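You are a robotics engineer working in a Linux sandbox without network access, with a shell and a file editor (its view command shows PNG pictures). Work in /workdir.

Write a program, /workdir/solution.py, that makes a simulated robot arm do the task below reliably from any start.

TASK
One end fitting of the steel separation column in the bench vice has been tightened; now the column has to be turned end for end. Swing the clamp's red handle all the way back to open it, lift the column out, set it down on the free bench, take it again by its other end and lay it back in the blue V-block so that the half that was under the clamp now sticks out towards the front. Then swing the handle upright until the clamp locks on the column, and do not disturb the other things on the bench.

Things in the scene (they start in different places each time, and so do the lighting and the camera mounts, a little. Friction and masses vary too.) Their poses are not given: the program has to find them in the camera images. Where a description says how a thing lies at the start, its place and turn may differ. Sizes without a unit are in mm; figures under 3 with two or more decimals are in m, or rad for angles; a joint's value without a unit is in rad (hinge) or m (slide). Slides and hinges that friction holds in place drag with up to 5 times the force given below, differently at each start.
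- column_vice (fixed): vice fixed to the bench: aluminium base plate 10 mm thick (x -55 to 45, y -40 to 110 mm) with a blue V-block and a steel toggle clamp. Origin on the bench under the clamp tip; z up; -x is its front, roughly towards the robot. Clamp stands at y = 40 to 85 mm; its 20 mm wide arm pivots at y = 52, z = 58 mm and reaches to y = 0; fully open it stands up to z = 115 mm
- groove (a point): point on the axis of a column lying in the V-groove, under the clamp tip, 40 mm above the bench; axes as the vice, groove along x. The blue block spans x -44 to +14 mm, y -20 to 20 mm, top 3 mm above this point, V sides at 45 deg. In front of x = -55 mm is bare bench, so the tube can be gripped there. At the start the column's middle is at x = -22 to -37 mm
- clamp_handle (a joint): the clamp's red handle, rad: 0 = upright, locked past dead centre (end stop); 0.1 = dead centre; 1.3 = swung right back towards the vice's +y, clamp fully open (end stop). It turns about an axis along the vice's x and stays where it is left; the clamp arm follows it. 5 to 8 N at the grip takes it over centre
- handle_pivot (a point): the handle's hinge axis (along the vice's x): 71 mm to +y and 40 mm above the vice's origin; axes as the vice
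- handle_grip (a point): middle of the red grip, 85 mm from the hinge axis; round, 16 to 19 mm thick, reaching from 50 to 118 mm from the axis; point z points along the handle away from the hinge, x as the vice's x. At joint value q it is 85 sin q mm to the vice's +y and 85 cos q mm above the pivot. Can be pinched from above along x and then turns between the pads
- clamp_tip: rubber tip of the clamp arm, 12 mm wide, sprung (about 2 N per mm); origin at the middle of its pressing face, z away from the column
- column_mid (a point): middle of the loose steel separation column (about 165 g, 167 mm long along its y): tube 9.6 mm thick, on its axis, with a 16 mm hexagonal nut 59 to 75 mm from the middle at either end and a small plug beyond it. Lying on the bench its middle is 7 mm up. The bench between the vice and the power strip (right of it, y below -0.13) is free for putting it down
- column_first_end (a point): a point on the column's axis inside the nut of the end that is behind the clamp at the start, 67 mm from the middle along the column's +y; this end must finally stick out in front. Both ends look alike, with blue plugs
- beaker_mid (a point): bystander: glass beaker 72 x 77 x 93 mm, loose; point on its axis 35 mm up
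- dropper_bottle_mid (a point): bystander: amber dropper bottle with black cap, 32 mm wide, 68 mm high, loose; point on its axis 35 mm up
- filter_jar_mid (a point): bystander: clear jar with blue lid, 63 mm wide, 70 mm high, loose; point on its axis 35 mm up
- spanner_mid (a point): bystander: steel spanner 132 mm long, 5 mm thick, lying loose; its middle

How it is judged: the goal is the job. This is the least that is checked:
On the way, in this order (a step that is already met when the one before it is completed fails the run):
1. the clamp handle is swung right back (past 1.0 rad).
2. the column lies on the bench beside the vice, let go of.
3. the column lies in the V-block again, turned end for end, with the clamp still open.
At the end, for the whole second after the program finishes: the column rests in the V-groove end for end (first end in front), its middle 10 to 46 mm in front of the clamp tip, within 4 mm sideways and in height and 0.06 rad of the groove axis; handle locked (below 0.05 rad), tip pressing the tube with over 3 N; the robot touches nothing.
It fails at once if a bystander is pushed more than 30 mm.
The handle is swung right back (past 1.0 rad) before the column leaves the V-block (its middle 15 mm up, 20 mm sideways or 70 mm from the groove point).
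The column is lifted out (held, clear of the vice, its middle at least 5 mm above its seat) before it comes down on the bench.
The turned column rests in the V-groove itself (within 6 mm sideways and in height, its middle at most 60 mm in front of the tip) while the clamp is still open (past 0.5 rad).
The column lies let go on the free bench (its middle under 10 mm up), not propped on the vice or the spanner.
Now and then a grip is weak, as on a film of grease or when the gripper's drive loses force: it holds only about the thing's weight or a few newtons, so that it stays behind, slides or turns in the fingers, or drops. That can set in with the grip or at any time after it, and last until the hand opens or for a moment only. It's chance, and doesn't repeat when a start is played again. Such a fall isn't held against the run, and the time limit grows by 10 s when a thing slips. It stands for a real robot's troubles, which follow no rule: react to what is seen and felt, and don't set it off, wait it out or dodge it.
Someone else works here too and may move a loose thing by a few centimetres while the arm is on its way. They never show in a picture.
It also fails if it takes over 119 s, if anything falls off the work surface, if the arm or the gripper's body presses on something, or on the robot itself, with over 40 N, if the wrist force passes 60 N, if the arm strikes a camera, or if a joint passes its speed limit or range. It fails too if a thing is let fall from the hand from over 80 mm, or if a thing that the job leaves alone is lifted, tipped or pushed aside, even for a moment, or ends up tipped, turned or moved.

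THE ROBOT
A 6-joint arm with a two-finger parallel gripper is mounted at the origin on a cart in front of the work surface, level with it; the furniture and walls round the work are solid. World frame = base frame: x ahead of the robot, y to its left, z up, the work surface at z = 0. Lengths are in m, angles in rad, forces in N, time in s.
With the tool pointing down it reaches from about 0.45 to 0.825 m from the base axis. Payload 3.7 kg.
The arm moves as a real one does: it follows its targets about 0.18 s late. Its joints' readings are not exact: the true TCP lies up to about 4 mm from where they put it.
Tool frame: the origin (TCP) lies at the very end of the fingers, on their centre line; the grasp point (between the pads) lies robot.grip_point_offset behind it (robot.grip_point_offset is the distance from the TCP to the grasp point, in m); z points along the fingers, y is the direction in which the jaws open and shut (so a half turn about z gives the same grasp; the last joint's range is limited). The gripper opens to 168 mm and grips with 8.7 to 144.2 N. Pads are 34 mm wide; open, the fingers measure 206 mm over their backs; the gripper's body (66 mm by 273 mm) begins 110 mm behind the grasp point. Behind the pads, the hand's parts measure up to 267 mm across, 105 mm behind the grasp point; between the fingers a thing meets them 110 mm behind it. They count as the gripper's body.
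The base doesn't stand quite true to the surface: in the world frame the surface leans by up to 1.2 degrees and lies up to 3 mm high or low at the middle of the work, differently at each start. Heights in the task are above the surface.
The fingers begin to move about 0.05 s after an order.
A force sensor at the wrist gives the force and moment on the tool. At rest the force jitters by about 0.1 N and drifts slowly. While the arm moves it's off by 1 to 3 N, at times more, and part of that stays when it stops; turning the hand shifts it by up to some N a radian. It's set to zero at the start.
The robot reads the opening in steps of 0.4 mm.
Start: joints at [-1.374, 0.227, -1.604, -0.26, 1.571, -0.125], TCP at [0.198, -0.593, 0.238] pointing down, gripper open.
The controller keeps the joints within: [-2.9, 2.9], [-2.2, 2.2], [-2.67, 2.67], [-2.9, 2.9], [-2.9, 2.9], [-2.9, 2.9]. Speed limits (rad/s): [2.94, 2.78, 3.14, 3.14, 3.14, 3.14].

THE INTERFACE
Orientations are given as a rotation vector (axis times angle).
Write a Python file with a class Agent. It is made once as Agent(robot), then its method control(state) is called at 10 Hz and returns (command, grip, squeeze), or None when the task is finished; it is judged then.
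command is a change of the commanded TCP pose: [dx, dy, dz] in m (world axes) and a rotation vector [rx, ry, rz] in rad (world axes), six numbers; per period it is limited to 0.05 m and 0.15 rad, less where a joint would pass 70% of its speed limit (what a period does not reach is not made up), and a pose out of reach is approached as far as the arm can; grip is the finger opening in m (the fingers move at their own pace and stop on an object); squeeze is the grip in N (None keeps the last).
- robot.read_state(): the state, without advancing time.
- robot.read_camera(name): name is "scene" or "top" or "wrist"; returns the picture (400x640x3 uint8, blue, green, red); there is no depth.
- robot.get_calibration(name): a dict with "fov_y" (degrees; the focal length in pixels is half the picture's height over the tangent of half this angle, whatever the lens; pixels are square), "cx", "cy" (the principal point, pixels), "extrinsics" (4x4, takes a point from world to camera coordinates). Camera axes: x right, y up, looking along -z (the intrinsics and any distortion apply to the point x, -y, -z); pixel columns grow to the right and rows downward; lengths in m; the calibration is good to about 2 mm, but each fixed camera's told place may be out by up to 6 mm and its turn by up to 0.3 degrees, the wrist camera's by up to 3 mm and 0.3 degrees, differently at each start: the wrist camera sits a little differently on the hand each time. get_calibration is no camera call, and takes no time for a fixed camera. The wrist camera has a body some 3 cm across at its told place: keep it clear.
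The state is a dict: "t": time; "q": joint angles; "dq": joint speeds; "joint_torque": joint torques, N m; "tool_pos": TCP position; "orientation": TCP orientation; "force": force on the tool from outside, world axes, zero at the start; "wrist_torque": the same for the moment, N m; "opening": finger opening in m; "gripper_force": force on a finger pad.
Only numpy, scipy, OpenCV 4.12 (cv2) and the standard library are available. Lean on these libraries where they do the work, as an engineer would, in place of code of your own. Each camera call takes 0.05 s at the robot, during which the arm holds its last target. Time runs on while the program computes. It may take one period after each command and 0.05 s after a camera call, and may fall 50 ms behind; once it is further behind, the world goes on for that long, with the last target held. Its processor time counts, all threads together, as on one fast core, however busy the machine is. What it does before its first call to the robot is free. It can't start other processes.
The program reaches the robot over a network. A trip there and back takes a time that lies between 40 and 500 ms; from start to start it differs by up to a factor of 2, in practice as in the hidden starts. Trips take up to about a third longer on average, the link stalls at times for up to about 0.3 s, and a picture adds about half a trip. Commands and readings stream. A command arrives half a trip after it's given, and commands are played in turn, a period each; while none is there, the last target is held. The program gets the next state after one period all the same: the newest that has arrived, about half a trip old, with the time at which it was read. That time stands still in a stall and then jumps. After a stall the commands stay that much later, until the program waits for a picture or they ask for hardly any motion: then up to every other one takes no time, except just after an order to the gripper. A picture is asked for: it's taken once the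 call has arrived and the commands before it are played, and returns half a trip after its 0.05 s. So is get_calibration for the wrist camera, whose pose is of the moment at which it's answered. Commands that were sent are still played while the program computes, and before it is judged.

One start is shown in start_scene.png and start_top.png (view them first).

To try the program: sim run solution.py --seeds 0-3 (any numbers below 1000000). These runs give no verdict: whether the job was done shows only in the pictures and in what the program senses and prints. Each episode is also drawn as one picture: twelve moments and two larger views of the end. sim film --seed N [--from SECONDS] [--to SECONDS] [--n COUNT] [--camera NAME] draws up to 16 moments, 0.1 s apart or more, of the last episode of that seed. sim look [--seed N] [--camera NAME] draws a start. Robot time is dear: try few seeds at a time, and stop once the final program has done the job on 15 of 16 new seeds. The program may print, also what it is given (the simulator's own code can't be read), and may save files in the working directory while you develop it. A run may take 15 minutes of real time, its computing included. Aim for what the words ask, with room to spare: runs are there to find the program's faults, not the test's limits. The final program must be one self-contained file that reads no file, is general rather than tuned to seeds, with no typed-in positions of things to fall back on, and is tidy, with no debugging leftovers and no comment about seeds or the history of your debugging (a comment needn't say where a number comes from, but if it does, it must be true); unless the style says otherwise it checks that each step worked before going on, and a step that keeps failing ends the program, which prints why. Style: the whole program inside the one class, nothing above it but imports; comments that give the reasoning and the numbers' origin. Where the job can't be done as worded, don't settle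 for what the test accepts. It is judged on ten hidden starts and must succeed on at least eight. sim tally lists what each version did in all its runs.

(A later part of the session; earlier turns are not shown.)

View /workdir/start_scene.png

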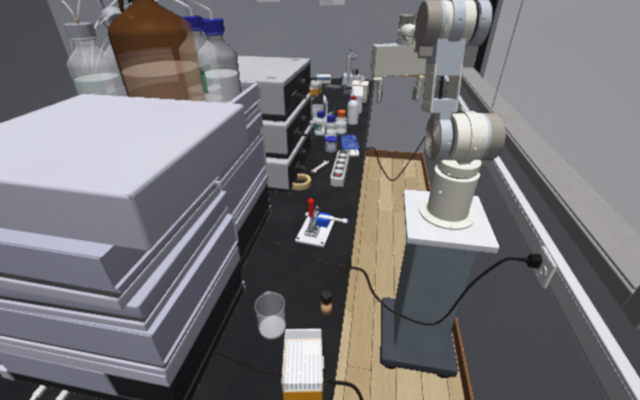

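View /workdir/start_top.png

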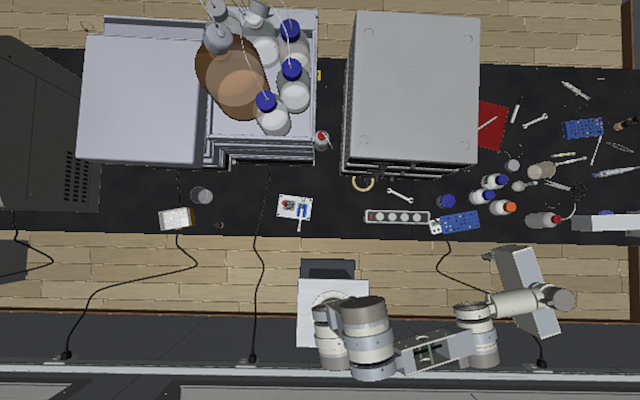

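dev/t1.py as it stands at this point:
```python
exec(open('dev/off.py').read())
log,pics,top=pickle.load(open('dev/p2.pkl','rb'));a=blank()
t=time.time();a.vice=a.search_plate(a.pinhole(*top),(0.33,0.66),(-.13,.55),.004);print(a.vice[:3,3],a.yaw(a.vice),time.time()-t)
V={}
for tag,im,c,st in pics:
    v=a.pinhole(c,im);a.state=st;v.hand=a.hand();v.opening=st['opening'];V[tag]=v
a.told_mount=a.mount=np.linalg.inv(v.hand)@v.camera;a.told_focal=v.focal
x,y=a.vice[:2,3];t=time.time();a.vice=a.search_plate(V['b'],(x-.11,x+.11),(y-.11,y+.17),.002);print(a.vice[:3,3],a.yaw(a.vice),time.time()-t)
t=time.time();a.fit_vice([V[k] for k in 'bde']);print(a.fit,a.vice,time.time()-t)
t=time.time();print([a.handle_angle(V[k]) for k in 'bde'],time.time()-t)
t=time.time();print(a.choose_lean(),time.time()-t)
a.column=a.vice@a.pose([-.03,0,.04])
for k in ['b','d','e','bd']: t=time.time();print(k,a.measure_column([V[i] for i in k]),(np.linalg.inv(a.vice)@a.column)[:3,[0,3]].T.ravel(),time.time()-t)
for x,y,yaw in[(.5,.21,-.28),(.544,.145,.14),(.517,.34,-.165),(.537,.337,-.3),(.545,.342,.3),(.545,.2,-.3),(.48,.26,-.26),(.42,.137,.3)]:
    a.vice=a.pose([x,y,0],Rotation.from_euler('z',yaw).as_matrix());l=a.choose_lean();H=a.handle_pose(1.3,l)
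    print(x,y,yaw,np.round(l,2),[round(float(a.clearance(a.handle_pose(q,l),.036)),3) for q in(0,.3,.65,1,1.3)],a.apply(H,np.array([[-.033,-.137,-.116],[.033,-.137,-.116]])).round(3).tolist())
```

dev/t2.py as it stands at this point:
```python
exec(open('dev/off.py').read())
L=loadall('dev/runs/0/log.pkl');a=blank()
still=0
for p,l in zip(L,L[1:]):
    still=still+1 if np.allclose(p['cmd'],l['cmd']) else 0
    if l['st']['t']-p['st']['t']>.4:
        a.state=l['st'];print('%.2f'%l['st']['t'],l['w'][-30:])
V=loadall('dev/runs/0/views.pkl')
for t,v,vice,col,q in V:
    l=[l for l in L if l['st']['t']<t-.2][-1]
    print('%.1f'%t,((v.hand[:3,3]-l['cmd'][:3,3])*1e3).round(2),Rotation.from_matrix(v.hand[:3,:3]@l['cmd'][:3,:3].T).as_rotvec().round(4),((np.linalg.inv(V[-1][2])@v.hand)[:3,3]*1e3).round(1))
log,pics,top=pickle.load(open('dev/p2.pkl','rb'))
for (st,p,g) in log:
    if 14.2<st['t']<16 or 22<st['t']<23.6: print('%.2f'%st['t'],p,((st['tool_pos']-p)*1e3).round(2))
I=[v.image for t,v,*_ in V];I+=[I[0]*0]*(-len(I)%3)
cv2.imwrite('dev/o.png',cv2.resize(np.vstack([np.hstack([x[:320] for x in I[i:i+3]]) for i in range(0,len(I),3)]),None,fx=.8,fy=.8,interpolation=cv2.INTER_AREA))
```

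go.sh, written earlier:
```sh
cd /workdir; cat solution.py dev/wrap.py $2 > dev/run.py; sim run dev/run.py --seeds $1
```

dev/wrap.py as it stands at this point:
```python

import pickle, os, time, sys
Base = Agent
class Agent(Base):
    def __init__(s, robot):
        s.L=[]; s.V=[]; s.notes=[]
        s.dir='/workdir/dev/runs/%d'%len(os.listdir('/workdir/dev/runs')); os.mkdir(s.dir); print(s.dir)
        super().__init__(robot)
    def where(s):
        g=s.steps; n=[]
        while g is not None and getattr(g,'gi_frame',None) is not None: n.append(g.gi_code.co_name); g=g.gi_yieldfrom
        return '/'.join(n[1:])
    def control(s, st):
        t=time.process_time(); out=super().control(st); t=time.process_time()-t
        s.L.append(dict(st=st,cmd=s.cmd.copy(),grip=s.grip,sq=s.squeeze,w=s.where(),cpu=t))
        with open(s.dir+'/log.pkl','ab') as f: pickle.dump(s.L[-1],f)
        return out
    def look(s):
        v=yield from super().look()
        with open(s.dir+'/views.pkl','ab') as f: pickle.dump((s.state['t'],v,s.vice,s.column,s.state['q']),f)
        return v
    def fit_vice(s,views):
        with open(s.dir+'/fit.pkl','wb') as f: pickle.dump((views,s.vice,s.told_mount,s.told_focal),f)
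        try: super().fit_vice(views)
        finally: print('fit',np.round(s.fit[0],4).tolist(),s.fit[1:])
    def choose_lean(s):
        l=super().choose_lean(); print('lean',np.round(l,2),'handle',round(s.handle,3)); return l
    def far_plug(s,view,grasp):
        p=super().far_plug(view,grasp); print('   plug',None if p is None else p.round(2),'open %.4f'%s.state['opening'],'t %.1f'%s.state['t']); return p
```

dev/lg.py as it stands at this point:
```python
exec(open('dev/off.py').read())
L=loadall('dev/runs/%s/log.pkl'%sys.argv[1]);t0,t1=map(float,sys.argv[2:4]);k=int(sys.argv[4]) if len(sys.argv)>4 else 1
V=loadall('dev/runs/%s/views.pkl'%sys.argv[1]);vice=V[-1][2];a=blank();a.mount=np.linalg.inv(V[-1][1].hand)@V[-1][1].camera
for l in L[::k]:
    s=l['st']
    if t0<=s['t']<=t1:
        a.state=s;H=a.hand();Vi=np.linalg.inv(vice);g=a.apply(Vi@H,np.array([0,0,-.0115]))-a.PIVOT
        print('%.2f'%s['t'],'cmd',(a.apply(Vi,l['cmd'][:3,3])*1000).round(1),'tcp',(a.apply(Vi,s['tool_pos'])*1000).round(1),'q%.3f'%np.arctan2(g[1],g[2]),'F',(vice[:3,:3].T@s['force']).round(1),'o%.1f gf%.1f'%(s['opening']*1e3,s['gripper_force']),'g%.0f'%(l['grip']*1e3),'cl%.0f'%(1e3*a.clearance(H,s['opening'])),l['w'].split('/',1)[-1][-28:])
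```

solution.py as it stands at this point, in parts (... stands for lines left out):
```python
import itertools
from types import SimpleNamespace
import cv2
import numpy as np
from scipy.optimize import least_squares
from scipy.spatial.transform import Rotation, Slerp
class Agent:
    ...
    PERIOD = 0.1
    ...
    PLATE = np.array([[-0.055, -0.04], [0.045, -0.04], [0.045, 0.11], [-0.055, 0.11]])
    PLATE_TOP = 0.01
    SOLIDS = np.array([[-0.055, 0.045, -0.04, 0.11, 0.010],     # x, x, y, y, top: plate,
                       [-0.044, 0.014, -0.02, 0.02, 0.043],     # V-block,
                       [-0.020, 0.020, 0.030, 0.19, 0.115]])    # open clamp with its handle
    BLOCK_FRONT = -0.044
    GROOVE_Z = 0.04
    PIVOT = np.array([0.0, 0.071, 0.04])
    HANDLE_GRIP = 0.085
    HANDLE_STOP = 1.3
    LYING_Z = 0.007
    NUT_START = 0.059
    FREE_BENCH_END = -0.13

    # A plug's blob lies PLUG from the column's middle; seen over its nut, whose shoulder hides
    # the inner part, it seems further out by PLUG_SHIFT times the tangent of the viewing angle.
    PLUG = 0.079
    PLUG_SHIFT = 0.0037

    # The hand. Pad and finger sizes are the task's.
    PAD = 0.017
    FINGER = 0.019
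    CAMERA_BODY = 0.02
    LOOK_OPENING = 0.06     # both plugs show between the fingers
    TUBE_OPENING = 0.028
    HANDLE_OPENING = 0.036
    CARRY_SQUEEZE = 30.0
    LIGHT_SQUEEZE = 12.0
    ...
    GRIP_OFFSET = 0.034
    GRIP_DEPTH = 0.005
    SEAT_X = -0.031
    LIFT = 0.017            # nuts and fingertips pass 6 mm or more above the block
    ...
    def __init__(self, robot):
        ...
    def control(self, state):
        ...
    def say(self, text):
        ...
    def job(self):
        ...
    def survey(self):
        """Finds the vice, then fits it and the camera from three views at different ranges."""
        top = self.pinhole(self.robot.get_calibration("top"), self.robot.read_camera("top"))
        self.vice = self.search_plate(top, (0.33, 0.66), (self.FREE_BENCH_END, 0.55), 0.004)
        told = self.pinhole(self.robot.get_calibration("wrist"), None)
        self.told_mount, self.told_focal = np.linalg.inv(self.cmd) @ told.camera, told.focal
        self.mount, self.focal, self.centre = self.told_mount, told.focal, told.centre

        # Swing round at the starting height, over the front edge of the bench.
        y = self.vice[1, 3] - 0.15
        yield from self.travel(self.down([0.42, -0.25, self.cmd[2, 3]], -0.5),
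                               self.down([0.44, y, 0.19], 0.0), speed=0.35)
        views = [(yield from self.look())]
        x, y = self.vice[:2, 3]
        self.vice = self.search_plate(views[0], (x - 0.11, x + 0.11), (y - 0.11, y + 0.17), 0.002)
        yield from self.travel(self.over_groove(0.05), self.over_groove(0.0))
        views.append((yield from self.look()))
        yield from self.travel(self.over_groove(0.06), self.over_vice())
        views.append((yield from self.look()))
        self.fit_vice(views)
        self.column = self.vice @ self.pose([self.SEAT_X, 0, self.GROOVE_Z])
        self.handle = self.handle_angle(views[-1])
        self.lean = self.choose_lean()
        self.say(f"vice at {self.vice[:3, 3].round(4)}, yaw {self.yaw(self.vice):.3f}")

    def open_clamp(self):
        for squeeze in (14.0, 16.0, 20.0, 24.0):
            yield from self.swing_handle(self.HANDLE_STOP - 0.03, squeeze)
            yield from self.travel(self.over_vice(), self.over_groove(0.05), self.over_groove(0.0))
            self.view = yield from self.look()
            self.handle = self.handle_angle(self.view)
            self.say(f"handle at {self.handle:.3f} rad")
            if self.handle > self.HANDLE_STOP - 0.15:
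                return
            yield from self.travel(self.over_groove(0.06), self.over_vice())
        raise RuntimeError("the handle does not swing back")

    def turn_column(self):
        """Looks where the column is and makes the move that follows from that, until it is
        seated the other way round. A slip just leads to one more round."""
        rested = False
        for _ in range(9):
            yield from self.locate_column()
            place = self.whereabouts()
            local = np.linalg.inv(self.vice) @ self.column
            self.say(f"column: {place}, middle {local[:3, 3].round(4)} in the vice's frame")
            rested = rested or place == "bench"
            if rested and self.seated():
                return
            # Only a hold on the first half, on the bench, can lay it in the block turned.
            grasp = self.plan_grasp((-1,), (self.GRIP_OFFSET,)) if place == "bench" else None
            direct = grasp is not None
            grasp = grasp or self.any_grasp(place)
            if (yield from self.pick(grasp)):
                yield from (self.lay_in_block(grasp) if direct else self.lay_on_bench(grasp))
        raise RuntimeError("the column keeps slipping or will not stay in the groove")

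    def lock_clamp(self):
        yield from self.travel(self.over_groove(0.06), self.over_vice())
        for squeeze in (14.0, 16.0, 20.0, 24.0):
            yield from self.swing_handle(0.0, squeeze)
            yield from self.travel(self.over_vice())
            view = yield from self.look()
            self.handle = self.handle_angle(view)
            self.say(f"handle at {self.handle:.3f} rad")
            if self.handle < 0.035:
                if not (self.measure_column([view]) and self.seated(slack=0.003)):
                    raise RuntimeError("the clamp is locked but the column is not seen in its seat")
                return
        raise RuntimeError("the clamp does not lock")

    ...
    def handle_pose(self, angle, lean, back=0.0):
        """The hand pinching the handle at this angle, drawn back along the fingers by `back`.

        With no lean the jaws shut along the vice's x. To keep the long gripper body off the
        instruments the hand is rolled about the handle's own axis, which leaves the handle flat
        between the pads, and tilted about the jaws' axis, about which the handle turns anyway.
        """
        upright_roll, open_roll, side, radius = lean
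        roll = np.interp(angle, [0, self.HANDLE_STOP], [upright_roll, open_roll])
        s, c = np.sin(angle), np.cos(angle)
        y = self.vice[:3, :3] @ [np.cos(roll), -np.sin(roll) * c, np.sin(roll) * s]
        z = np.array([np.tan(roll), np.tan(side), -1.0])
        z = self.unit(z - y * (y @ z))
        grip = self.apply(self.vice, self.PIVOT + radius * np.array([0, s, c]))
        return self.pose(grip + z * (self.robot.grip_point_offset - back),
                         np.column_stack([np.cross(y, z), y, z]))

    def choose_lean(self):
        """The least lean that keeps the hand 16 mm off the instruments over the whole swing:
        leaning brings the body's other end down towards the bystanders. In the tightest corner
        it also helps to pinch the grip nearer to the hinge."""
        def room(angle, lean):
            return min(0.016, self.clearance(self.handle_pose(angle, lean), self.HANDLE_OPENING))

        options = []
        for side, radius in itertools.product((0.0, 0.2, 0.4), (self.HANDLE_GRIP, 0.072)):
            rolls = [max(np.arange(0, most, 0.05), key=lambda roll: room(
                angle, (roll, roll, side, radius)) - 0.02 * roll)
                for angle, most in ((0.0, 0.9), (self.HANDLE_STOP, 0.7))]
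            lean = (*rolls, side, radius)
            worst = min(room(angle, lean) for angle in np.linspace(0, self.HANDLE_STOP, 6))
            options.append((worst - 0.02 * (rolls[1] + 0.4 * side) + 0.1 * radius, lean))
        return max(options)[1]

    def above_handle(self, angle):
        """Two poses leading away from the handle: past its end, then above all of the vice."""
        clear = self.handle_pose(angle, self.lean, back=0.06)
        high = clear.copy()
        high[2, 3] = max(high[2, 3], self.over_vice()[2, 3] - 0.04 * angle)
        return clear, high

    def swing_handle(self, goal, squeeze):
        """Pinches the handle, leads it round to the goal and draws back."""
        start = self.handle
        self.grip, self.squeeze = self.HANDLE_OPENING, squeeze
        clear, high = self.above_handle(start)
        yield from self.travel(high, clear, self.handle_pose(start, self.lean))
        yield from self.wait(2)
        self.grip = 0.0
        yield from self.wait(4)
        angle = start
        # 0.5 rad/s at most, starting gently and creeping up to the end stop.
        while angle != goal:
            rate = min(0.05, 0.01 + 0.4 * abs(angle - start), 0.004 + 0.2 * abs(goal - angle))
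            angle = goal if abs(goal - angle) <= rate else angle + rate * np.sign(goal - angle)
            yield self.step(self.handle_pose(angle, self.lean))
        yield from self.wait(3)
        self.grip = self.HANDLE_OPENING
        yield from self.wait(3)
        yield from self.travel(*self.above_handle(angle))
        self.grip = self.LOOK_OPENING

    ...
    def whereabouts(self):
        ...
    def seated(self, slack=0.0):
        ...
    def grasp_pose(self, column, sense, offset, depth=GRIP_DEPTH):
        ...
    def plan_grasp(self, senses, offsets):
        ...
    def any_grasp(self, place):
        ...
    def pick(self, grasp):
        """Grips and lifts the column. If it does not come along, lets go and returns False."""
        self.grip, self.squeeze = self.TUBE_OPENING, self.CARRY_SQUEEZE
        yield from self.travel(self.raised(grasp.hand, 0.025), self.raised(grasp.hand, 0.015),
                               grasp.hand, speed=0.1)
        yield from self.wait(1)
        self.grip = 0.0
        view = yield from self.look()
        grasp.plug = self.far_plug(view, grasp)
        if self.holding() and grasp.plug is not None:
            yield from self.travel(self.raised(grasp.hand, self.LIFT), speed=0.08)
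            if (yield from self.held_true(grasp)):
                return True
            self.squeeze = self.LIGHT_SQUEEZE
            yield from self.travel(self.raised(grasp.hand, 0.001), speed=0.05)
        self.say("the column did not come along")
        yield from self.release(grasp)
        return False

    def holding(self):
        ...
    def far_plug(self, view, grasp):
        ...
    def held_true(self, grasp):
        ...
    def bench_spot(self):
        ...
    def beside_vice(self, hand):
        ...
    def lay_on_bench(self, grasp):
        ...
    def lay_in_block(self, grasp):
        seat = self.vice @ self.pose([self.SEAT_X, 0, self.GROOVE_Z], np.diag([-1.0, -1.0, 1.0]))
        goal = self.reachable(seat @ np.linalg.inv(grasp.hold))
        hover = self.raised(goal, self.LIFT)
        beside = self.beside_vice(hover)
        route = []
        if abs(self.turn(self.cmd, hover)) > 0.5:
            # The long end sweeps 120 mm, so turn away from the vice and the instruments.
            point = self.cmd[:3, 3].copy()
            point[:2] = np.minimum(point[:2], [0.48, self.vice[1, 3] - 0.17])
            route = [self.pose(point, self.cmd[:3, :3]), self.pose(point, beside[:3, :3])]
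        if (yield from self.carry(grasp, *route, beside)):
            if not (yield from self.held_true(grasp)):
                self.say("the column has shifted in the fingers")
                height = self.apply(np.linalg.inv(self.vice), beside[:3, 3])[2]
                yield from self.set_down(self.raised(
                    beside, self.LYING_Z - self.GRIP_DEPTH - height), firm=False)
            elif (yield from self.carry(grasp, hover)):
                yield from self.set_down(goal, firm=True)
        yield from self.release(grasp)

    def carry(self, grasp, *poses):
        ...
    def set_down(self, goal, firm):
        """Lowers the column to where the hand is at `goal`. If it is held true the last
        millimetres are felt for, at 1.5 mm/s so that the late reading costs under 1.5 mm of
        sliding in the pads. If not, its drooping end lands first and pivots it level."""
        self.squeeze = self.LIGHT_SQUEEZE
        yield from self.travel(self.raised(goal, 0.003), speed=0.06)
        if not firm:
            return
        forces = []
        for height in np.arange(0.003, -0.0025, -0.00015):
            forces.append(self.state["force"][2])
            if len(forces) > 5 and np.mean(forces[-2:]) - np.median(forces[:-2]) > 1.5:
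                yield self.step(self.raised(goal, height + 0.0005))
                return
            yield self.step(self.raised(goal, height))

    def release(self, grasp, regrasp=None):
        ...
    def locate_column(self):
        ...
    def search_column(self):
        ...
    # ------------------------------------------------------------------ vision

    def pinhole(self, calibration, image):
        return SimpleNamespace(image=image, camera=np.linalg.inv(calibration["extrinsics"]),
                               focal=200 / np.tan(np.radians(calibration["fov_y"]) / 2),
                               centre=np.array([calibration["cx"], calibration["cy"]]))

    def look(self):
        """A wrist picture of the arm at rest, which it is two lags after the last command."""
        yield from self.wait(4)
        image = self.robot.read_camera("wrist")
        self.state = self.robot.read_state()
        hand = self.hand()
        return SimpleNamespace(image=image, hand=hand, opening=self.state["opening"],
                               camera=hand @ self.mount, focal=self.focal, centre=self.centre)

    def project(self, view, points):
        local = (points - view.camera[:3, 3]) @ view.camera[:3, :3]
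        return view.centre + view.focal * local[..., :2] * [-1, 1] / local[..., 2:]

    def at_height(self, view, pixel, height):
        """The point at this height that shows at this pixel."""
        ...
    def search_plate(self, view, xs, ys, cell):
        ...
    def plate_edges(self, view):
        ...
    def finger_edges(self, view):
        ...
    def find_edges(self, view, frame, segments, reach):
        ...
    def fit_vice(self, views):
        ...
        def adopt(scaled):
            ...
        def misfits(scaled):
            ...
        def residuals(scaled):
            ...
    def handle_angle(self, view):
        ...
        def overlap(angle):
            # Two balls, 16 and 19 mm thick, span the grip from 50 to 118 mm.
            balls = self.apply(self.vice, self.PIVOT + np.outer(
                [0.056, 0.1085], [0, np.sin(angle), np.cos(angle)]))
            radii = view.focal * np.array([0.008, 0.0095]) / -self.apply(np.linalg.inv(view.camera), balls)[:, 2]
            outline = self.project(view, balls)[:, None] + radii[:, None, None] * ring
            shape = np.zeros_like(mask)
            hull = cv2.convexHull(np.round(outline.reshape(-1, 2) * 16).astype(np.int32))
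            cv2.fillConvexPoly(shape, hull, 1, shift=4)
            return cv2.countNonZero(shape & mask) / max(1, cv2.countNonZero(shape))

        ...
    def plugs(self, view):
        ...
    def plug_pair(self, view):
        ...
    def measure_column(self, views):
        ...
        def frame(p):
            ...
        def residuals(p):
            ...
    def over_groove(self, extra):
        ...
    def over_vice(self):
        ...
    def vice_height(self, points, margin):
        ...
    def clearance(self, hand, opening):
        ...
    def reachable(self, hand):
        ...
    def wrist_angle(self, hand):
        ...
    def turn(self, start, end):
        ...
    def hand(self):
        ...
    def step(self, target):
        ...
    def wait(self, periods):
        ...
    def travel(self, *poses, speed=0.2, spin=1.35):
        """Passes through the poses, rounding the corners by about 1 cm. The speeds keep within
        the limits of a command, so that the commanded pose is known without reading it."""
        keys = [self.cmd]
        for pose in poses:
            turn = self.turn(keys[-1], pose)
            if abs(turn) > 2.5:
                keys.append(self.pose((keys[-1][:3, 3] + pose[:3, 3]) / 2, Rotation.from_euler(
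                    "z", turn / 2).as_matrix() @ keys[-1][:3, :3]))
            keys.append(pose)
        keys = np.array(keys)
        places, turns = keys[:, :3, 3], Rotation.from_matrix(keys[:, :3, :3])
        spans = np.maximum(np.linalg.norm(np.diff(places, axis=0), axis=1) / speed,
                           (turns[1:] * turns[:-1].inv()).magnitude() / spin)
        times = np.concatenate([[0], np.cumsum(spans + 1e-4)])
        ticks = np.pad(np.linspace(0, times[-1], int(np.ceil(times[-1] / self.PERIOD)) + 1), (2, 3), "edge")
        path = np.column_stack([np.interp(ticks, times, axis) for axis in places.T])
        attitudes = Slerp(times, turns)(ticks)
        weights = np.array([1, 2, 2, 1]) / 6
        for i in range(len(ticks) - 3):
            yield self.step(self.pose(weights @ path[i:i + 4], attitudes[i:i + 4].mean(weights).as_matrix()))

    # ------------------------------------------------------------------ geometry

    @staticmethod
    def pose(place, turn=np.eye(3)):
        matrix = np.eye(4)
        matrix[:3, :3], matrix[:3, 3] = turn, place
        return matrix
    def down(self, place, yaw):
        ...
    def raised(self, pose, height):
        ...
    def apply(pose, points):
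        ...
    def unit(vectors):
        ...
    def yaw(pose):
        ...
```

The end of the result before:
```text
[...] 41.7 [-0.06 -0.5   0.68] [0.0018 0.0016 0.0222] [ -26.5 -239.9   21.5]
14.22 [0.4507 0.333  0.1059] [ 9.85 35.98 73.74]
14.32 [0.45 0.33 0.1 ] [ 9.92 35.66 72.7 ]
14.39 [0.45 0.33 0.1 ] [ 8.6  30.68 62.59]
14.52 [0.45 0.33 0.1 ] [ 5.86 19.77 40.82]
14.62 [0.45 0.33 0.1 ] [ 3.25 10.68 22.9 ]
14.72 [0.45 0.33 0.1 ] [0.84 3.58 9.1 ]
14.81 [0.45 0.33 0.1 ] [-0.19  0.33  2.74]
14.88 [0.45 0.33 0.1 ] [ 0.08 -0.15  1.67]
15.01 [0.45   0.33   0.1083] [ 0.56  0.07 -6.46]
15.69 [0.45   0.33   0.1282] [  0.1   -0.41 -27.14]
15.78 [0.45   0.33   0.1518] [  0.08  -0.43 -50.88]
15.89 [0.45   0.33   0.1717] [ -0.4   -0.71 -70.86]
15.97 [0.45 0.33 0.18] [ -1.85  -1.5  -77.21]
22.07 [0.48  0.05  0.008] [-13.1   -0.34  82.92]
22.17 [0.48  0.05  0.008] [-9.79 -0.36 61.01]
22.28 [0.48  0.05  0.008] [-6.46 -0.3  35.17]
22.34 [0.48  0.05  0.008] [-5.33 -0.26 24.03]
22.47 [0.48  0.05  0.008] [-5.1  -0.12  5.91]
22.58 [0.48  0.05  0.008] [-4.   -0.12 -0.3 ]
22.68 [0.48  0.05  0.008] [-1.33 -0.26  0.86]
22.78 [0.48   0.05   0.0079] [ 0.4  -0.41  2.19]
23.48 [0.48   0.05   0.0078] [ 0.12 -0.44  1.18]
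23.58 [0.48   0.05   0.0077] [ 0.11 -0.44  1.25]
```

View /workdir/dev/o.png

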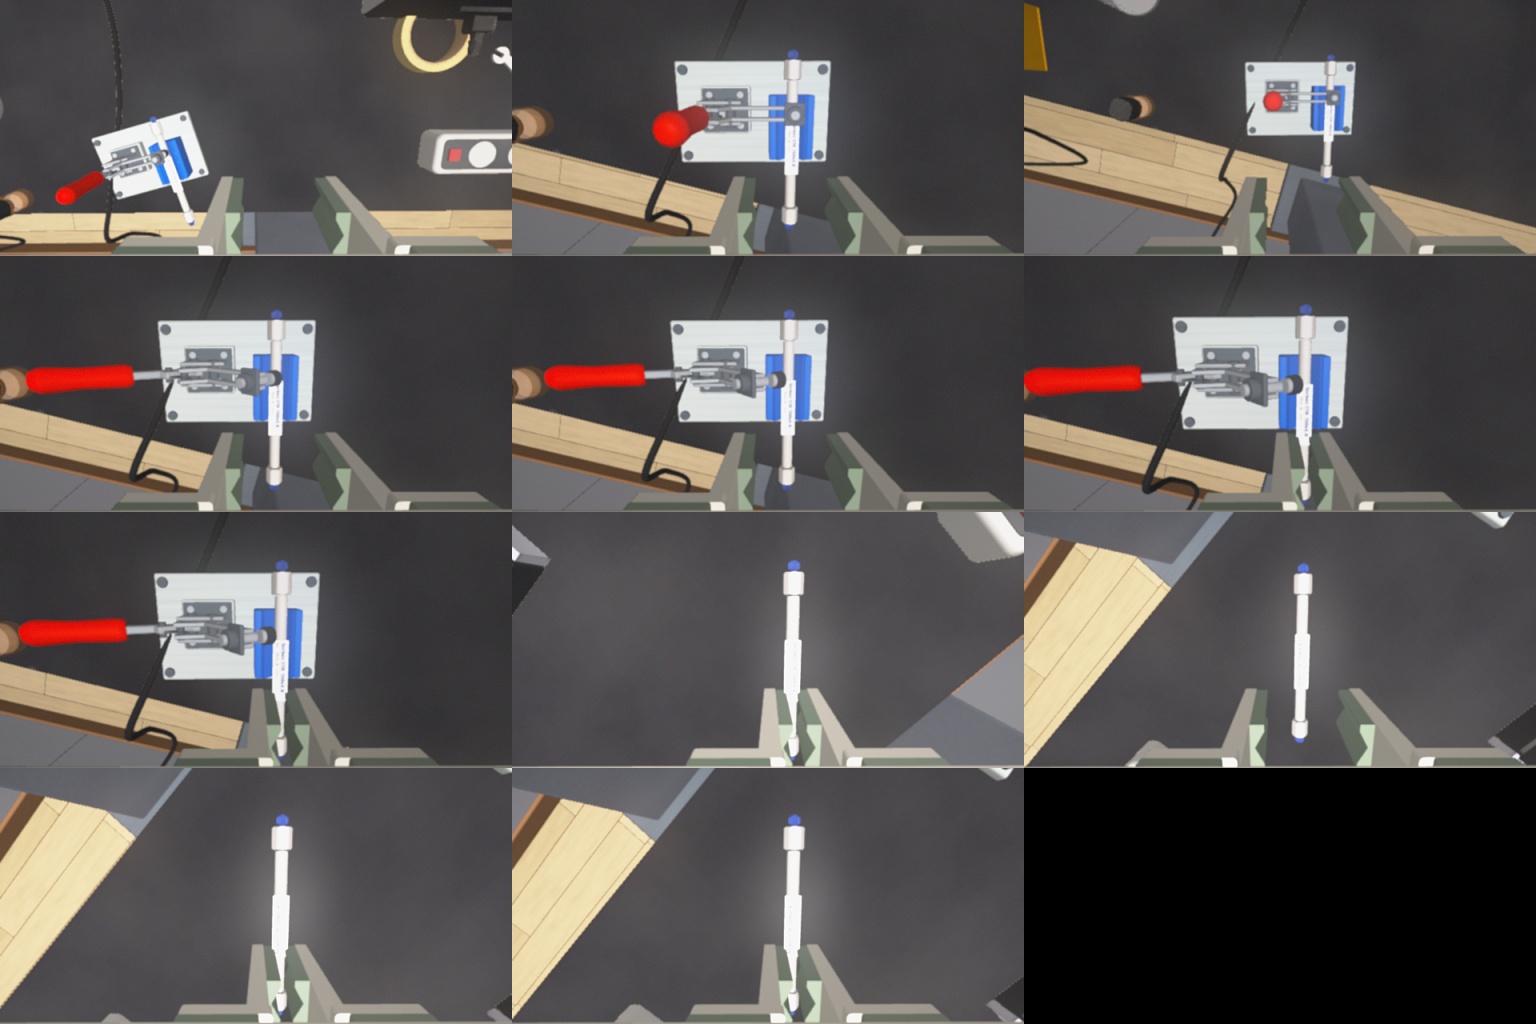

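```bash
cd /workdir; cat > dev/ed.py <<'E'
class Ed:
    def __init__(s): s.s=open('/workdir/solution.py').read()
    def r(s,a,b):
        assert s.s.count(a)==1,(s.s.count(a),a); s.s=s.s.replace(a,b)
    def between(s,a,b,new):
        i=s.s.index(a);j=s.s.index(b,i);s.s=s.s[:i]+new+s.s[j:]
    def save(s): open('/workdir/solution.py','w').write(s.s)
E
python3 - <<'E'
exec(open('dev/ed.py').read());e=Ed()
e.r("    HANDLE_GRIP = 0.085\n","    HANDLE_BALL = 0.1085    # centre of the grip's round end: 118 mm less half of 19 mm\n")
e.r("upright_roll, open_roll, side, radius = lean","upright_roll, open_roll, side = lean")
e.r("self.PIVOT + radius * np.array([0, s, c])","self.PIVOT + self.HANDLE_BALL * np.array([0, s, c])")
e.r("""towards the bystanders. In the tightest corner
        it also helps to pinch the grip nearer to the hinge.\"\"\"""","""towards the bystanders.\"\"\"""")
e.r("for side, radius in itertools.product((0.0, 0.2, 0.4), (self.HANDLE_GRIP, 0.072)):","for side in (0.0, 0.2, 0.4):")
e.r("(roll, roll, side, radius)","(roll, roll, side)");e.r("(*rolls, side, radius)","(*rolls, side)");e.r(" + 0.1 * radius","")
e.r("[0.056, 0.1085]","[0.056, self.HANDLE_BALL]")
e.r("self.swing_handle(self.HANDLE_STOP - 0.03, squeeze)","self.swing_handle(self.HANDLE_STOP + 0.01, squeeze)")
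e.r("self.swing_handle(0.0, squeeze)","self.swing_handle(-0.02, squeeze)")
e.r("back=0.06)","back=0.045)")
e.r("self.over_vice()[2, 3] - 0.04 * angle","self.over_vice()[2, 3] - 0.03 * angle")
e.r("""        yield from self.travel(high, clear, self.handle_pose(start, self.lean))
        yield from self.wait(2)
""","""        yield from self.travel(high, clear, self.handle_pose(start, self.lean))
        yield from self.wait(3)
""")
e.r("0.004 + 0.2 * abs","0.006 + 0.2 * abs")
e.r("PLUG = 0.079\n","PLUG = 0.0797\n")
e.between("        keys = [self.cmd]\n","        keys = np.array(keys)","""        keys = [self.cmd]
        for pose in poses:
            keys += [*self.turning_poses(keys[-1], pose), pose]
""")
e.r("rounding the corners by about 1 cm. The speeds keep within\n        the limits of a command, so that the commanded pose is known without reading it.","rounding the corners by up to 2 cm. The path is averaged\n        over 0.6 s, the period at which the arm rings, so that it arrives without overshoot.")
e.between("        ticks = np.pad(","    # ------------------------------------------------------------------ geometry","""        weights = np.array([1, 2, 2, 2, 2, 2, 1]) / 12
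        ticks = np.linspace(0, times[-1], int(np.ceil(times[-1] / self.PERIOD)) + 1)
        ticks = np.pad(ticks, (5, 6), "edge")
        path = np.column_stack([np.interp(ticks, times, axis) for axis in places.T])
        attitudes = Slerp(times, turns)(ticks)
        for i in range(len(ticks) - 6):
            yield self.step(self.pose(weights @ path[i:i + 7], attitudes[i:i + 7].mean(weights).as_matrix()))

    def turning_poses(self, start, end):
        \"\"\"Poses every 0.3 rad of yaw between two others, each drawn back towards the robot as
        far as it takes for the ends of the gripper's body to swing past the instruments.\"\"\"
        turn = self.turn(start, end)
        first, last = Rotation.from_matrix([start[:3, :3], end[:3, :3]])
        tilt = (Rotation.from_euler("z", -turn) * last * first.inv()).as_rotvec()
        poses = []
        for part in np.linspace(0, 1, int(abs(turn) / 0.3) + 2)[1:-1]:
            attitude = Rotation.from_euler("z", part * turn) * Rotation.from_rotvec(part * tilt) * first
            pose = self.pose(start[:3, 3] + part * (end[:3, 3] - start[:3, 3]), attitude.as_matrix())
            while self.clearance(pose, self.grip) < 0.03:
                pose[0, 3] -= 0.004
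            poses.append(pose)
        return poses

""")
e.between("    def look(self):","    def project",'''    def look(self, settle=5):
        """A wrist picture, taken once the arm has come to rest."""
        yield from self.wait(settle)
        image = self.robot.read_camera("wrist")
        self.state = self.robot.read_state()
        hand = self.hand()
        return SimpleNamespace(image=image, hand=hand, opening=self.state["opening"],
                               camera=hand @ self.mount, focal=self.focal, centre=self.centre)

''')
e.r("""        self.fit_vice(views)
""","""        # Commands are changes, and the pose they started from was read with the arm sagging.
        self.cmd = views[-1].hand
        self.fit_vice(views)
""")
e.r("""        view = yield from self.look()
        plug = self.far_plug(view, grasp)
        if plug is None""","""        view = yield from self.look(settle=2)
        plug = self.far_plug(view, grasp)
        if plug is None""")
e.r("""        yield from self.travel(self.raised(grasp.hand, 0.025), self.raised(grasp.hand, 0.015),
                               grasp.hand, speed=0.1)
        yield from self.wait(1)
""","""        above = self.raised(grasp.hand, 0.025)
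        if np.linalg.norm((above - self.cmd)[:2, 3]) > 0.012 or abs(self.turn(self.cmd, above)) > 0.15:
            yield from self.travel(self.raised(above, max(0.0, self.cmd[2, 3] - above[2, 3])), above)
        yield from self.travel(self.raised(grasp.hand, 0.018), grasp.hand, speed=0.04)
        yield from self.wait(2)
""")
e.r("""            place = self.whereabouts()
            local""","""            place = self.whereabouts()
            local""")
e.r("""            # Only a hold on""","""            if place == "groove":       # which fixes all but its place along the axis
                sense = np.sign(local[0, 0])
                self.column = self.vice @ self.pose([local[0, 3], 0, self.GROOVE_Z], np.diag([sense, sense, 1]))
            # Only a hold on""")
e.r("np.minimum(point[:2], [0.48, self.vice[1, 3] - 0.17])","np.minimum(point[:2], [0.48, self.vice[1, 3] - 0.17])")
e.r("""        yield from self.travel(self.raised(goal, 0.003), speed=0.06)
""","""        yield from self.travel(self.raised(goal, 0.004), speed=0.03)
""")
e.r("np.arange(0.003, -0.0025, -0.00015)","np.arange(0.004, -0.0025, -0.00015)")
e.save()
E
python3 dev/t1.py | tail -8; bash dev/go.sh 1-2
```

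```text
0.5 0.21 -0.28 [0.35 0.35 0.  ] [0.021, 0.021, 0.019, 0.018, 0.016] [[0.381, 0.396, 0.118], [0.402, 0.458, 0.126]]
0.544 0.145 0.14 [0.75 0.15 0.  ] [0.023, 0.022, 0.027, 0.028, 0.015] [[0.373, 0.273, 0.153], [0.366, 0.338, 0.152]]
0.517 0.34 -0.165 [0.3  0.55 0.4 ] [0.015, 0.026, 0.034, 0.03, 0.018] [[0.372, 0.488, 0.065], [0.376, 0.548, 0.093]]
0.537 0.337 -0.3 [0.5  0.35 0.2 ] [0.02, 0.013, 0.004, -0.012, -0.016] [[0.418, 0.508, 0.108], [0.436, 0.568, 0.127]]
0.545 0.342 0.3 [0.8 0.3 0. ] [0.022, 0.035, 0.013, 0.025, 0.019] [[0.341, 0.449, 0.132], [0.328, 0.514, 0.128]]
0.545 0.2 -0.3 [0.6  0.65 0.  ] [0.024, 0.025, 0.024, 0.023, 0.021] [[0.423, 0.392, 0.063], [0.444, 0.453, 0.078]]
0.48 0.26 -0.26 [0.  0.1 0.4] [0.029, 0.023, 0.018, 0.016, 0.015] [[0.366, 0.401, 0.138], [0.381, 0.46, 0.164]]
0.42 0.137 0.3 [0. 0. 0.] [0.117, 0.127, 0.132, 0.122, 0.126] [[0.247, 0.233, 0.174], [0.227, 0.296, 0.174]]
seed 1: stopped at 24.28 s: the program stopped with an error, or used up its computing time (24.28 s, 0.15 s of it while the program computed)
  peaks (forces smoothed over 0.04 s; joint_speed as a share of its limit): {'wrist_N': 31.59, 'joint_speed': 0.42}
  printed:
    Traceback (most recent call last):
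      File "/workdir/dev/run.py", line 844, in control
        t=time.process_time(); out=super().control(st); t=time.process_time()-t
                                   ~~~~~~~~~~~~~~~^^^^
      File "/workdir/dev/run.py", line 74, in control
        return next(self.steps), self.grip, self.squeeze
               ~~~~^^^^^^^^^^^^
      File "/workdir/dev/run.py", line 89, in job
        yield from self.turn_column()
      File "/workdir/dev/run.py", line 150, in turn_column
        if (yield from self.pick(grasp)):
            ^^^^^^^^^^^^^^^^^^^^^^^^^^^
      File "/workdir/dev/run.py", line 306, in pick
        if (yield from self.held_true(grasp)):
            ^^^^^^^^^^^^^^^^^^^^^^^^^^^^^^^^
      File "/workdir/dev/run.py", line 328, in held_true
        view = yield from self.look(settle=2)
                          ~~~~~~~~~^^^^^^^^^^
    TypeError: Agent.look() got an unexpected keyword argument 'settle'
    /workdir/dev/runs/1
    fit [0.0022, -0.0021, -0.0037, 0.0042, 0.0103, 0.0009, 0.0019, 0.0005, 0.0031, 0.0043, 0.0002, -0.0042, 0.0138, -0.0041, 0.0022, -0.1836] (np.int64(394), 413)
    lean [0. 0. 0.] handle 0.004
      9.3 s  vice at [ 0.439   0.2437 -0.0037], yaw 0.271
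     20.7 s  handle at 1.347 rad
     20.7 s  column: groove, middle [-0.0323  0.0004  0.0405] in the vice's frame
       plug [352.56  63.8 ] open 0.0090 t 23.3
seed 2: stopped at 23.62 s: the program stopped with an error, or used up its computing time (23.62 s, 0.15 s of it while the program computed)
  peaks (forces smoothed over 0.04 s; joint_speed as a share of its limit): {'wrist_N': 22.55, 'joint_speed': 0.46}
  printed:
    Traceback (most recent call last):
      File "/workdir/dev/run.py", line 844, in control
        t=time.process_time(); out=super().control(st); t=time.process_time()-t
                                   ~~~~~~~~~~~~~~~^^^^
      File "/workdir/dev/run.py", line 74, in control
        return next(self.steps), self.grip, self.squeeze
               ~~~~^^^^^^^^^^^^
      File "/workdir/dev/run.py", line 89, in job
        yield from self.turn_column()
      File "/workdir/dev/run.py", line 150, in turn_column
        if (yield from self.pick(grasp)):
            ^^^^^^^^^^^^^^^^^^^^^^^^^^^
      File "/workdir/dev/run.py", line 306, in pick
        if (yield from self.held_true(grasp)):
            ^^^^^^^^^^^^^^^^^^^^^^^^^^^^^^^^
      File "/workdir/dev/run.py", line 328, in held_true
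        view = yield from self.look(settle=2)
                          ~~~~~~~~~^^^^^^^^^^
    TypeError: Agent.look() got an unexpected keyword argument 'settle'
    /workdir/dev/runs/2
    fit [0.0041, 0.0022, -0.0015, 0.0024, 0.002, -0.0038, -0.0004, 0.0015, 0.0035, 0.0028, 0.0016, -0.0009, 0.0102, -0.0028, 0.0019, -0.0541] (np.int64(396), 414)
    lean [0.35 0.35 0.2 ] handle -0.013
      9.0 s  vice at [ 0.5116  0.2048 -0.0015], yaw -0.244
     20.2 s  handle at 1.334 rad
     20.2 s  column: groove, middle [-0.0282 -0.0006  0.0384] in the vice's frame
       plug [358.44  61.02] open 0.0090 t 22.6
seed 1 drawn, picture: /workdir/pics/film_6_1.png
seed 2 drawn, picture: /workdir/pics/film_6_2.png
2 run
```

```bash
cd /workdir; sed -i 's/def look(s):/def look(s,*a,**k):/; s/super().look()/super().look(*a,**k)/' dev/wrap.py; python3 dev/lg.py 1 11.8 17.5 2; python3 dev/lg.py 2 11.5 17 2; sed -i 's#runs/0/#runs/2/#g; /^log,pics/,$d; /^still=0/,/^V=/{/^V=/!d}' dev/t2.py; python3 dev/t2.py
```

```text
11.86 cmd [  0.   71.4 137. ] tcp [  0.2  71.5 138. ] q0.005 F [-1.2  3.   0.1] o35.9 gf0.0 g0 cl91 swing_handle/wait
12.06 cmd [  0.   72.5 137. ] tcp [  0.3  71.5 137.9] q0.005 F [-0.9  2.9  0.2] o31.8 gf0.0 g0 cl91 swing_handle
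12.25 cmd [  0.   76.1 136.9] tcp [  1.3  71.3 138. ] q0.004 F [ 26.9   7.6 -15.3] o17.6 gf14.0 g0 cl90 swing_handle
12.47 cmd [  0.   83.2 136.3] tcp [  1.4  71.3 137.9] q0.004 F [ 25.7   7.1 -13.7] o17.6 gf14.0 g0 cl90 swing_handle
12.68 cmd [  0.   93.9 134.5] tcp [  1.7  71.5 137.8] q0.006 F [16.8 -1.9 -6.3] o17.6 gf14.0 g0 cl89 swing_handle
12.87 cmd [  0.  104.4 131.7] tcp [  1.8  75.2 137.7] q0.039 F [15.  -2.6 -4.4] o17.2 gf14.0 g0 cl86 swing_handle
13.07 cmd [  0.  114.5 127.9] tcp [  1.9  83.9 137. ] q0.120 F [12.4 -0.1 -0. ] o17.2 gf14.0 g0 cl77 swing_handle
13.28 cmd [  0.  124.2 123. ] tcp [  1.9  95.  135.1] q0.222 F [12.6  1.6  1.6] o17.2 gf14.0 g0 cl74 swing_handle
13.47 cmd [  0.  133.4 117.2] tcp [  2.  105.6 132.2] q0.323 F [10.2  1.6  3.2] o17.2 gf14.0 g0 cl77 swing_handle
13.68 cmd [  0.  142.  110.5] tcp [  2.1 116.1 127.9] q0.426 F [9.2 1.  4.9] o17.2 gf14.0 g0 cl80 swing_handle
13.82 cmd [  0.  149.8 103. ] tcp [  2.1 123.  124.4] q0.498 F [9.7 1.6 4.1] o17.2 gf14.0 g0 cl82 swing_handle
14.07 cmd [  0.  156.8  94.8] tcp [  2.1 134.5 117. ] q0.623 F [9.  2.4 5.2] o17.2 gf14.0 g0 cl85 swing_handle
14.26 cmd [  0.  163.   85.9] tcp [  2.  142.3 110.7] q0.715 F [8.2 2.3 5.8] o17.2 gf14.0 g0 cl85 swing_handle
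14.45 cmd [  0.  168.3  76.4] tcp [  2.  149.7 103.4] q0.811 F [8.1 4.1 4.3] o17.2 gf14.0 g0 cl78 swing_handle
14.68 cmd [  0.  171.9  68.3] tcp [  2.  157.5  93.9] q0.924 F [9.2 3.4 4.5] o17.2 gf14.0 g0 cl74 swing_handle
14.88 cmd [  0.  173.8  63. ] tcp [  2.  163.8  84.4] q1.029 F [8.6 3.5 5.1] o17.2 gf14.0 g0 cl75 swing_handle
15.04 cmd [  0.  174.9  59.5] tcp [  1.9 167.7  77. ] q1.106 F [8.8 4.  4. ] o17.2 gf14.0 g0 cl77 swing_handle
15.28 cmd [  0.  175.6  57.3] tcp [  1.9 171.5  68. ] q1.197 F [8.  4.2 3.1] o17.2 gf14.0 g0 cl78 swing_handle
15.47 cmd [  0.  175.8  56.5] tcp [  1.9 173.1  63.6] q1.240 F [6.  2.  3.4] o17.2 gf14.0 g0 cl78 swing_handle
15.66 cmd [  0.  175.8  56.5] tcp [  1.9 174.1  60.7] q1.268 F [4.1 1.9 2.5] o17.2 gf14.0 g0 cl78 swing_handle/wait
15.88 cmd [  0.  175.8  56.5] tcp [  1.9 174.7  58.4] q1.290 F [3.9 2.  2.7] o17.2 gf14.0 g36 cl78 swing_handle/wait
16.07 cmd [  0.  175.8  56.5] tcp [  2.1 174.8  58.2] q1.293 F [-0.4 -1.4  8.9] o17.2 gf14.0 g36 cl78 swing_handle/wait
16.28 cmd [  0.  175.8  62.3] tcp [  1.2 175.5  57.6] q1.300 F [-1.2  3.7 -0.6] o23.6 gf0.0 g36 cl79 swing_handle/travel
16.43 cmd [ -0.  175.9  79.8] tcp [  0.2 175.8  56.7] q1.308 F [-1.   3.   0.1] o35.2 gf0.0 g36 cl80 swing_handle/travel
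16.67 cmd [ -0.2 176.  107.5] tcp [ -1.  175.5  56.2] q1.311 F [-1.1  3.1 -0.3] o35.9 gf0.0 g36 cl80 swing_handle/travel
16.87 cmd [ -0.3 176.1 130.8] tcp [ -1.2 175.5  65. ] q1.235 F [-0.5  3.2 -1.6] o35.9 gf0.0 g36 cl80 swing_handle/travel
17.08 cmd [ -0.4 176.1 142.4] tcp [ -0.2 176.1  88.4] q1.053 F [-1.2  2.8 -1.5] o35.9 gf0.0 g36 cl79 swing_handle/travel
17.26 cmd [ -0.9 175.2 144.1] tcp [  0.3 176.5 112.6] q0.898 F [-1.7  2.3 -0.4] o35.9 gf0.0 g60 cl79 travel
17.48 cmd [ -4.7 168.  146.3] tcp [  0.4 176.8 135.3] q0.781 F [-0.4  2.9  0.7] o35.9 gf0.0 g60 cl79 travel
11.54 cmd [  1.4  74.4 137.7] tcp [  1.5  73.5 138.7] q-0.012 F [-0.8 -0.   0.4] o30.7 gf0.0 g0 cl18 swing_handle
11.74 cmd [  1.5  78.  137.7] tcp [  2.1  73.2 138.4] q-0.014 F [ 3.7 -0.   0.2] o17.2 gf14.0 g0 cl18 swing_handle
11.92 cmd [  1.7  85.  137.2] tcp [  2.1  73.2 138.4] q-0.014 F [ 3.7 -1.3  1.7] o17.2 gf14.0 g0 cl18 swing_handle
12.14 cmd [  2.   95.6 135.6] tcp [  2.2  75.1 138.4] q0.003 F [ 2.6 -3.4  3. ] o17.2 gf14.0 g0 cl18 swing_handle
12.35 cmd [  2.3 106.  133. ] tcp [  2.3  79.7 138.2] q0.046 F [ 3.  -3.2  2.9] o17.2 gf14.0 g0 cl18 swing_handle
12.55 cmd [  2.6 116.1 129.4] tcp [  2.6  88.2 137.4] q0.126 F [ 5.9 -1.8  1.5] o17.2 gf14.0 g0 cl18 swing_handle
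12.75 cmd [  2.9 125.8 124.7] tcp [  2.8  98.7 135.5] q0.224 F [8.  0.5 1.6] o17.2 gf14.0 g0 cl19 swing_handle
12.95 cmd [  3.1 135.  119.1] tcp [  3.1 108.8 132.4] q0.323 F [ 8.1 -0.7  1.3] o17.2 gf14.0 g0 cl19 swing_handle
13.12 cmd [  3.3 143.5 112.7] tcp [  3.4 117.4 129. ] q0.409 F [ 7.  -1.1  2. ] o17.2 gf14.0 g0 cl19 swing_handle
13.32 cmd [  3.5 151.5 105.4] tcp [  3.7 126.9 124.1] q0.508 F [ 7.4 -0.9  0.7] o17.2 gf14.0 g0 cl19 swing_handle
13.55 cmd [  3.7 158.6  97.3] tcp [  4.1 136.9 117.5] q0.620 F [ 7.1 -1.6  0.4] o17.2 gf14.0 g0 cl19 swing_handle
13.74 cmd [  3.8 165.   88.5] tcp [  4.3 144.8 111. ] q0.716 F [ 7.7 -2.9 -0.4] o17.6 gf14.0 g0 cl19 swing_handle
13.95 cmd [  3.9 170.4  79.2] tcp [  4.5 152.8 103.1] q0.820 F [ 7.4 -2.1  0.6] o17.6 gf14.0 g0 cl18 swing_handle
14.15 cmd [  3.9 174.4  70.5] tcp [  4.7 159.6  94.8] q0.920 F [ 8.6 -2.7  0.7] o17.6 gf14.0 g0 cl18 swing_handle
14.35 cmd [  3.9 176.5  64.8] tcp [  4.9 165.6  85.8] q1.021 F [ 7.5 -3.8  0. ] o17.6 gf14.0 g0 cl18 swing_handle
14.55 cmd [  3.9 177.8  61.1] tcp [  5.  170.5  76.4] q1.120 F [ 7.2 -2.9  0.1] o17.6 gf14.0 g0 cl17 swing_handle
14.74 cmd [  3.9 178.5  58.7] tcp [  5.  173.7  68.8] q1.196 F [ 8.1 -3.1  1.1] o17.6 gf14.0 g0 cl17 swing_handle
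14.94 cmd [  3.9 178.8  57.6] tcp [  5.  175.5  63.6] q1.248 F [ 7.3 -4.5  0.4] o17.6 gf14.0 g0 cl16 swing_handle
15.14 cmd [  3.9 178.8  57.6] tcp [  5.7 176.7  61.5] q1.271 F [ -2.4 -14.   15.9] o17.2 gf14.0 g0 cl16 swing_handle/wait
15.35 cmd [  3.9 178.8  57.6] tcp [  6.2 177.7  60.2] q1.284 F [ -1.3 -12.   17.4] o17.2 gf14.0 g36 cl16 swing_handle/wait
15.54 cmd [  3.9 178.8  57.6] tcp [  6.4 178.   59.8] q1.289 F [ -1.2 -12.9  18.9] o17.2 gf14.0 g36 cl15 swing_handle/wait
15.74 cmd [  1.9 177.2  63. ] tcp [  5.  179.   58.8] q1.300 F [-1.1  0.6  0.1] o22.8 gf0.0 g36 cl16 swing_handle/travel
15.93 cmd [ -3.  173.6  79.7] tcp [  3.4 179.8  57.5] q1.313 F [-1.2  0.9  0.2] o35.5 gf0.0 g36 cl17 swing_handle/travel
16.15 cmd [ -8.2 169.8 106.8] tcp [  2.2 178.8  57.1] q1.315 F [-1.   0.2 -1.2] o35.9 gf0.0 g36 cl18 swing_handle/travel
16.35 cmd [-11.3 167.5 130.1] tcp [ -0.4 176.   66.7] q1.222 F [ 0.2  0.5 -0. ] o35.9 gf0.0 g36 cl21 swing_handle/travel
16.55 cmd [-11.6 167.4 142. ] tcp [ -4.8 172.7  87.9] q1.038 F [-0.5 -0.4 -0.9] o35.9 gf0.0 g36 cl26 swing_handle/travel
16.75 cmd [-12.  166.5 143.8] tcp [ -8.9 169.9 115.5] q0.840 F [-1.8 -0.6  1.1] o35.9 gf0.0 g60 cl31 travel
16.95 cmd [-15.2 159.8 145.9] tcp [-10.7 168.6 136.2] q0.726 F [-0.5  0.   1. ] o35.9 gf0.0 g60 cl34 travel
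4.0 [ 0.07 -2.2   1.69] [-0.0001 -0.0021  0.0015] [ -33.8 -161.1  192.8]
6.8 [ 0.19 -0.39 -0.43] [-0.0005 -0.0022  0.0001] [-68.9  -2.6  67.5]
9.0 [-0.63  0.01  0.02] [ 0.0003  0.0031 -0.0106] [-74.4  42.4 185.2]
20.2 [0.07 0.13 0.47] [ 0.0001 -0.0002  0.0001] [-65.    0.1  65.2]
22.6 [ 0.13  0.06 -0.42] [ 0.0002 -0.0002  0.0001] [-64.9   0.1  35.1]
```

```bash
cd /workdir; cat > dev/t3.py <<'E'
exec(open('dev/off.py').read())
a=blank();rows=[]
for run in (1,2):
    V=loadall('dev/runs/%d/views.pkl'%run);vice=V[-1][2];ims=[]
    mount=np.linalg.inv(V[-1][1].hand)@V[-1][1].camera
    for i,q in((0,0),(1,0),(2,0),(3,1.3)):
        v=V[i][1];v.camera=v.hand@mount;v.focal=V[-1][1].focal
        P=a.apply(vice,a.PIVOT+np.outer([.05,.085,.1085,.118],[0,np.sin(q),np.cos(q)]));uv=a.project(v,P);r=v.focal*.0095/-a.apply(np.linalg.inv(v.camera),P[2])[2]
        w=80 if i==3 else 40;c=uv[1 if i==3 else 2];M=np.array([[8,0,8*w-8*c[0]],[0,8,240-8*c[1]]])*[[.6],[.6]]
        im=cv2.warpAffine(v.image,M,(int(9.6*w),288),flags=cv2.INTER_CUBIC);u=uv@M[:,:2].T+M[:,2]
        for p in u: cv2.circle(im,tuple(p.round().astype(int)),2,(0,255,0))
        cv2.circle(im,tuple(u[2].round().astype(int)),int(r*4.8),(0,255,0));ims.append(im)
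    rows.append(np.hstack(ims))
cv2.imwrite('dev/o.png',np.vstack(rows))
E
python3 dev/t3.py
```

View /workdir/dev/o.png

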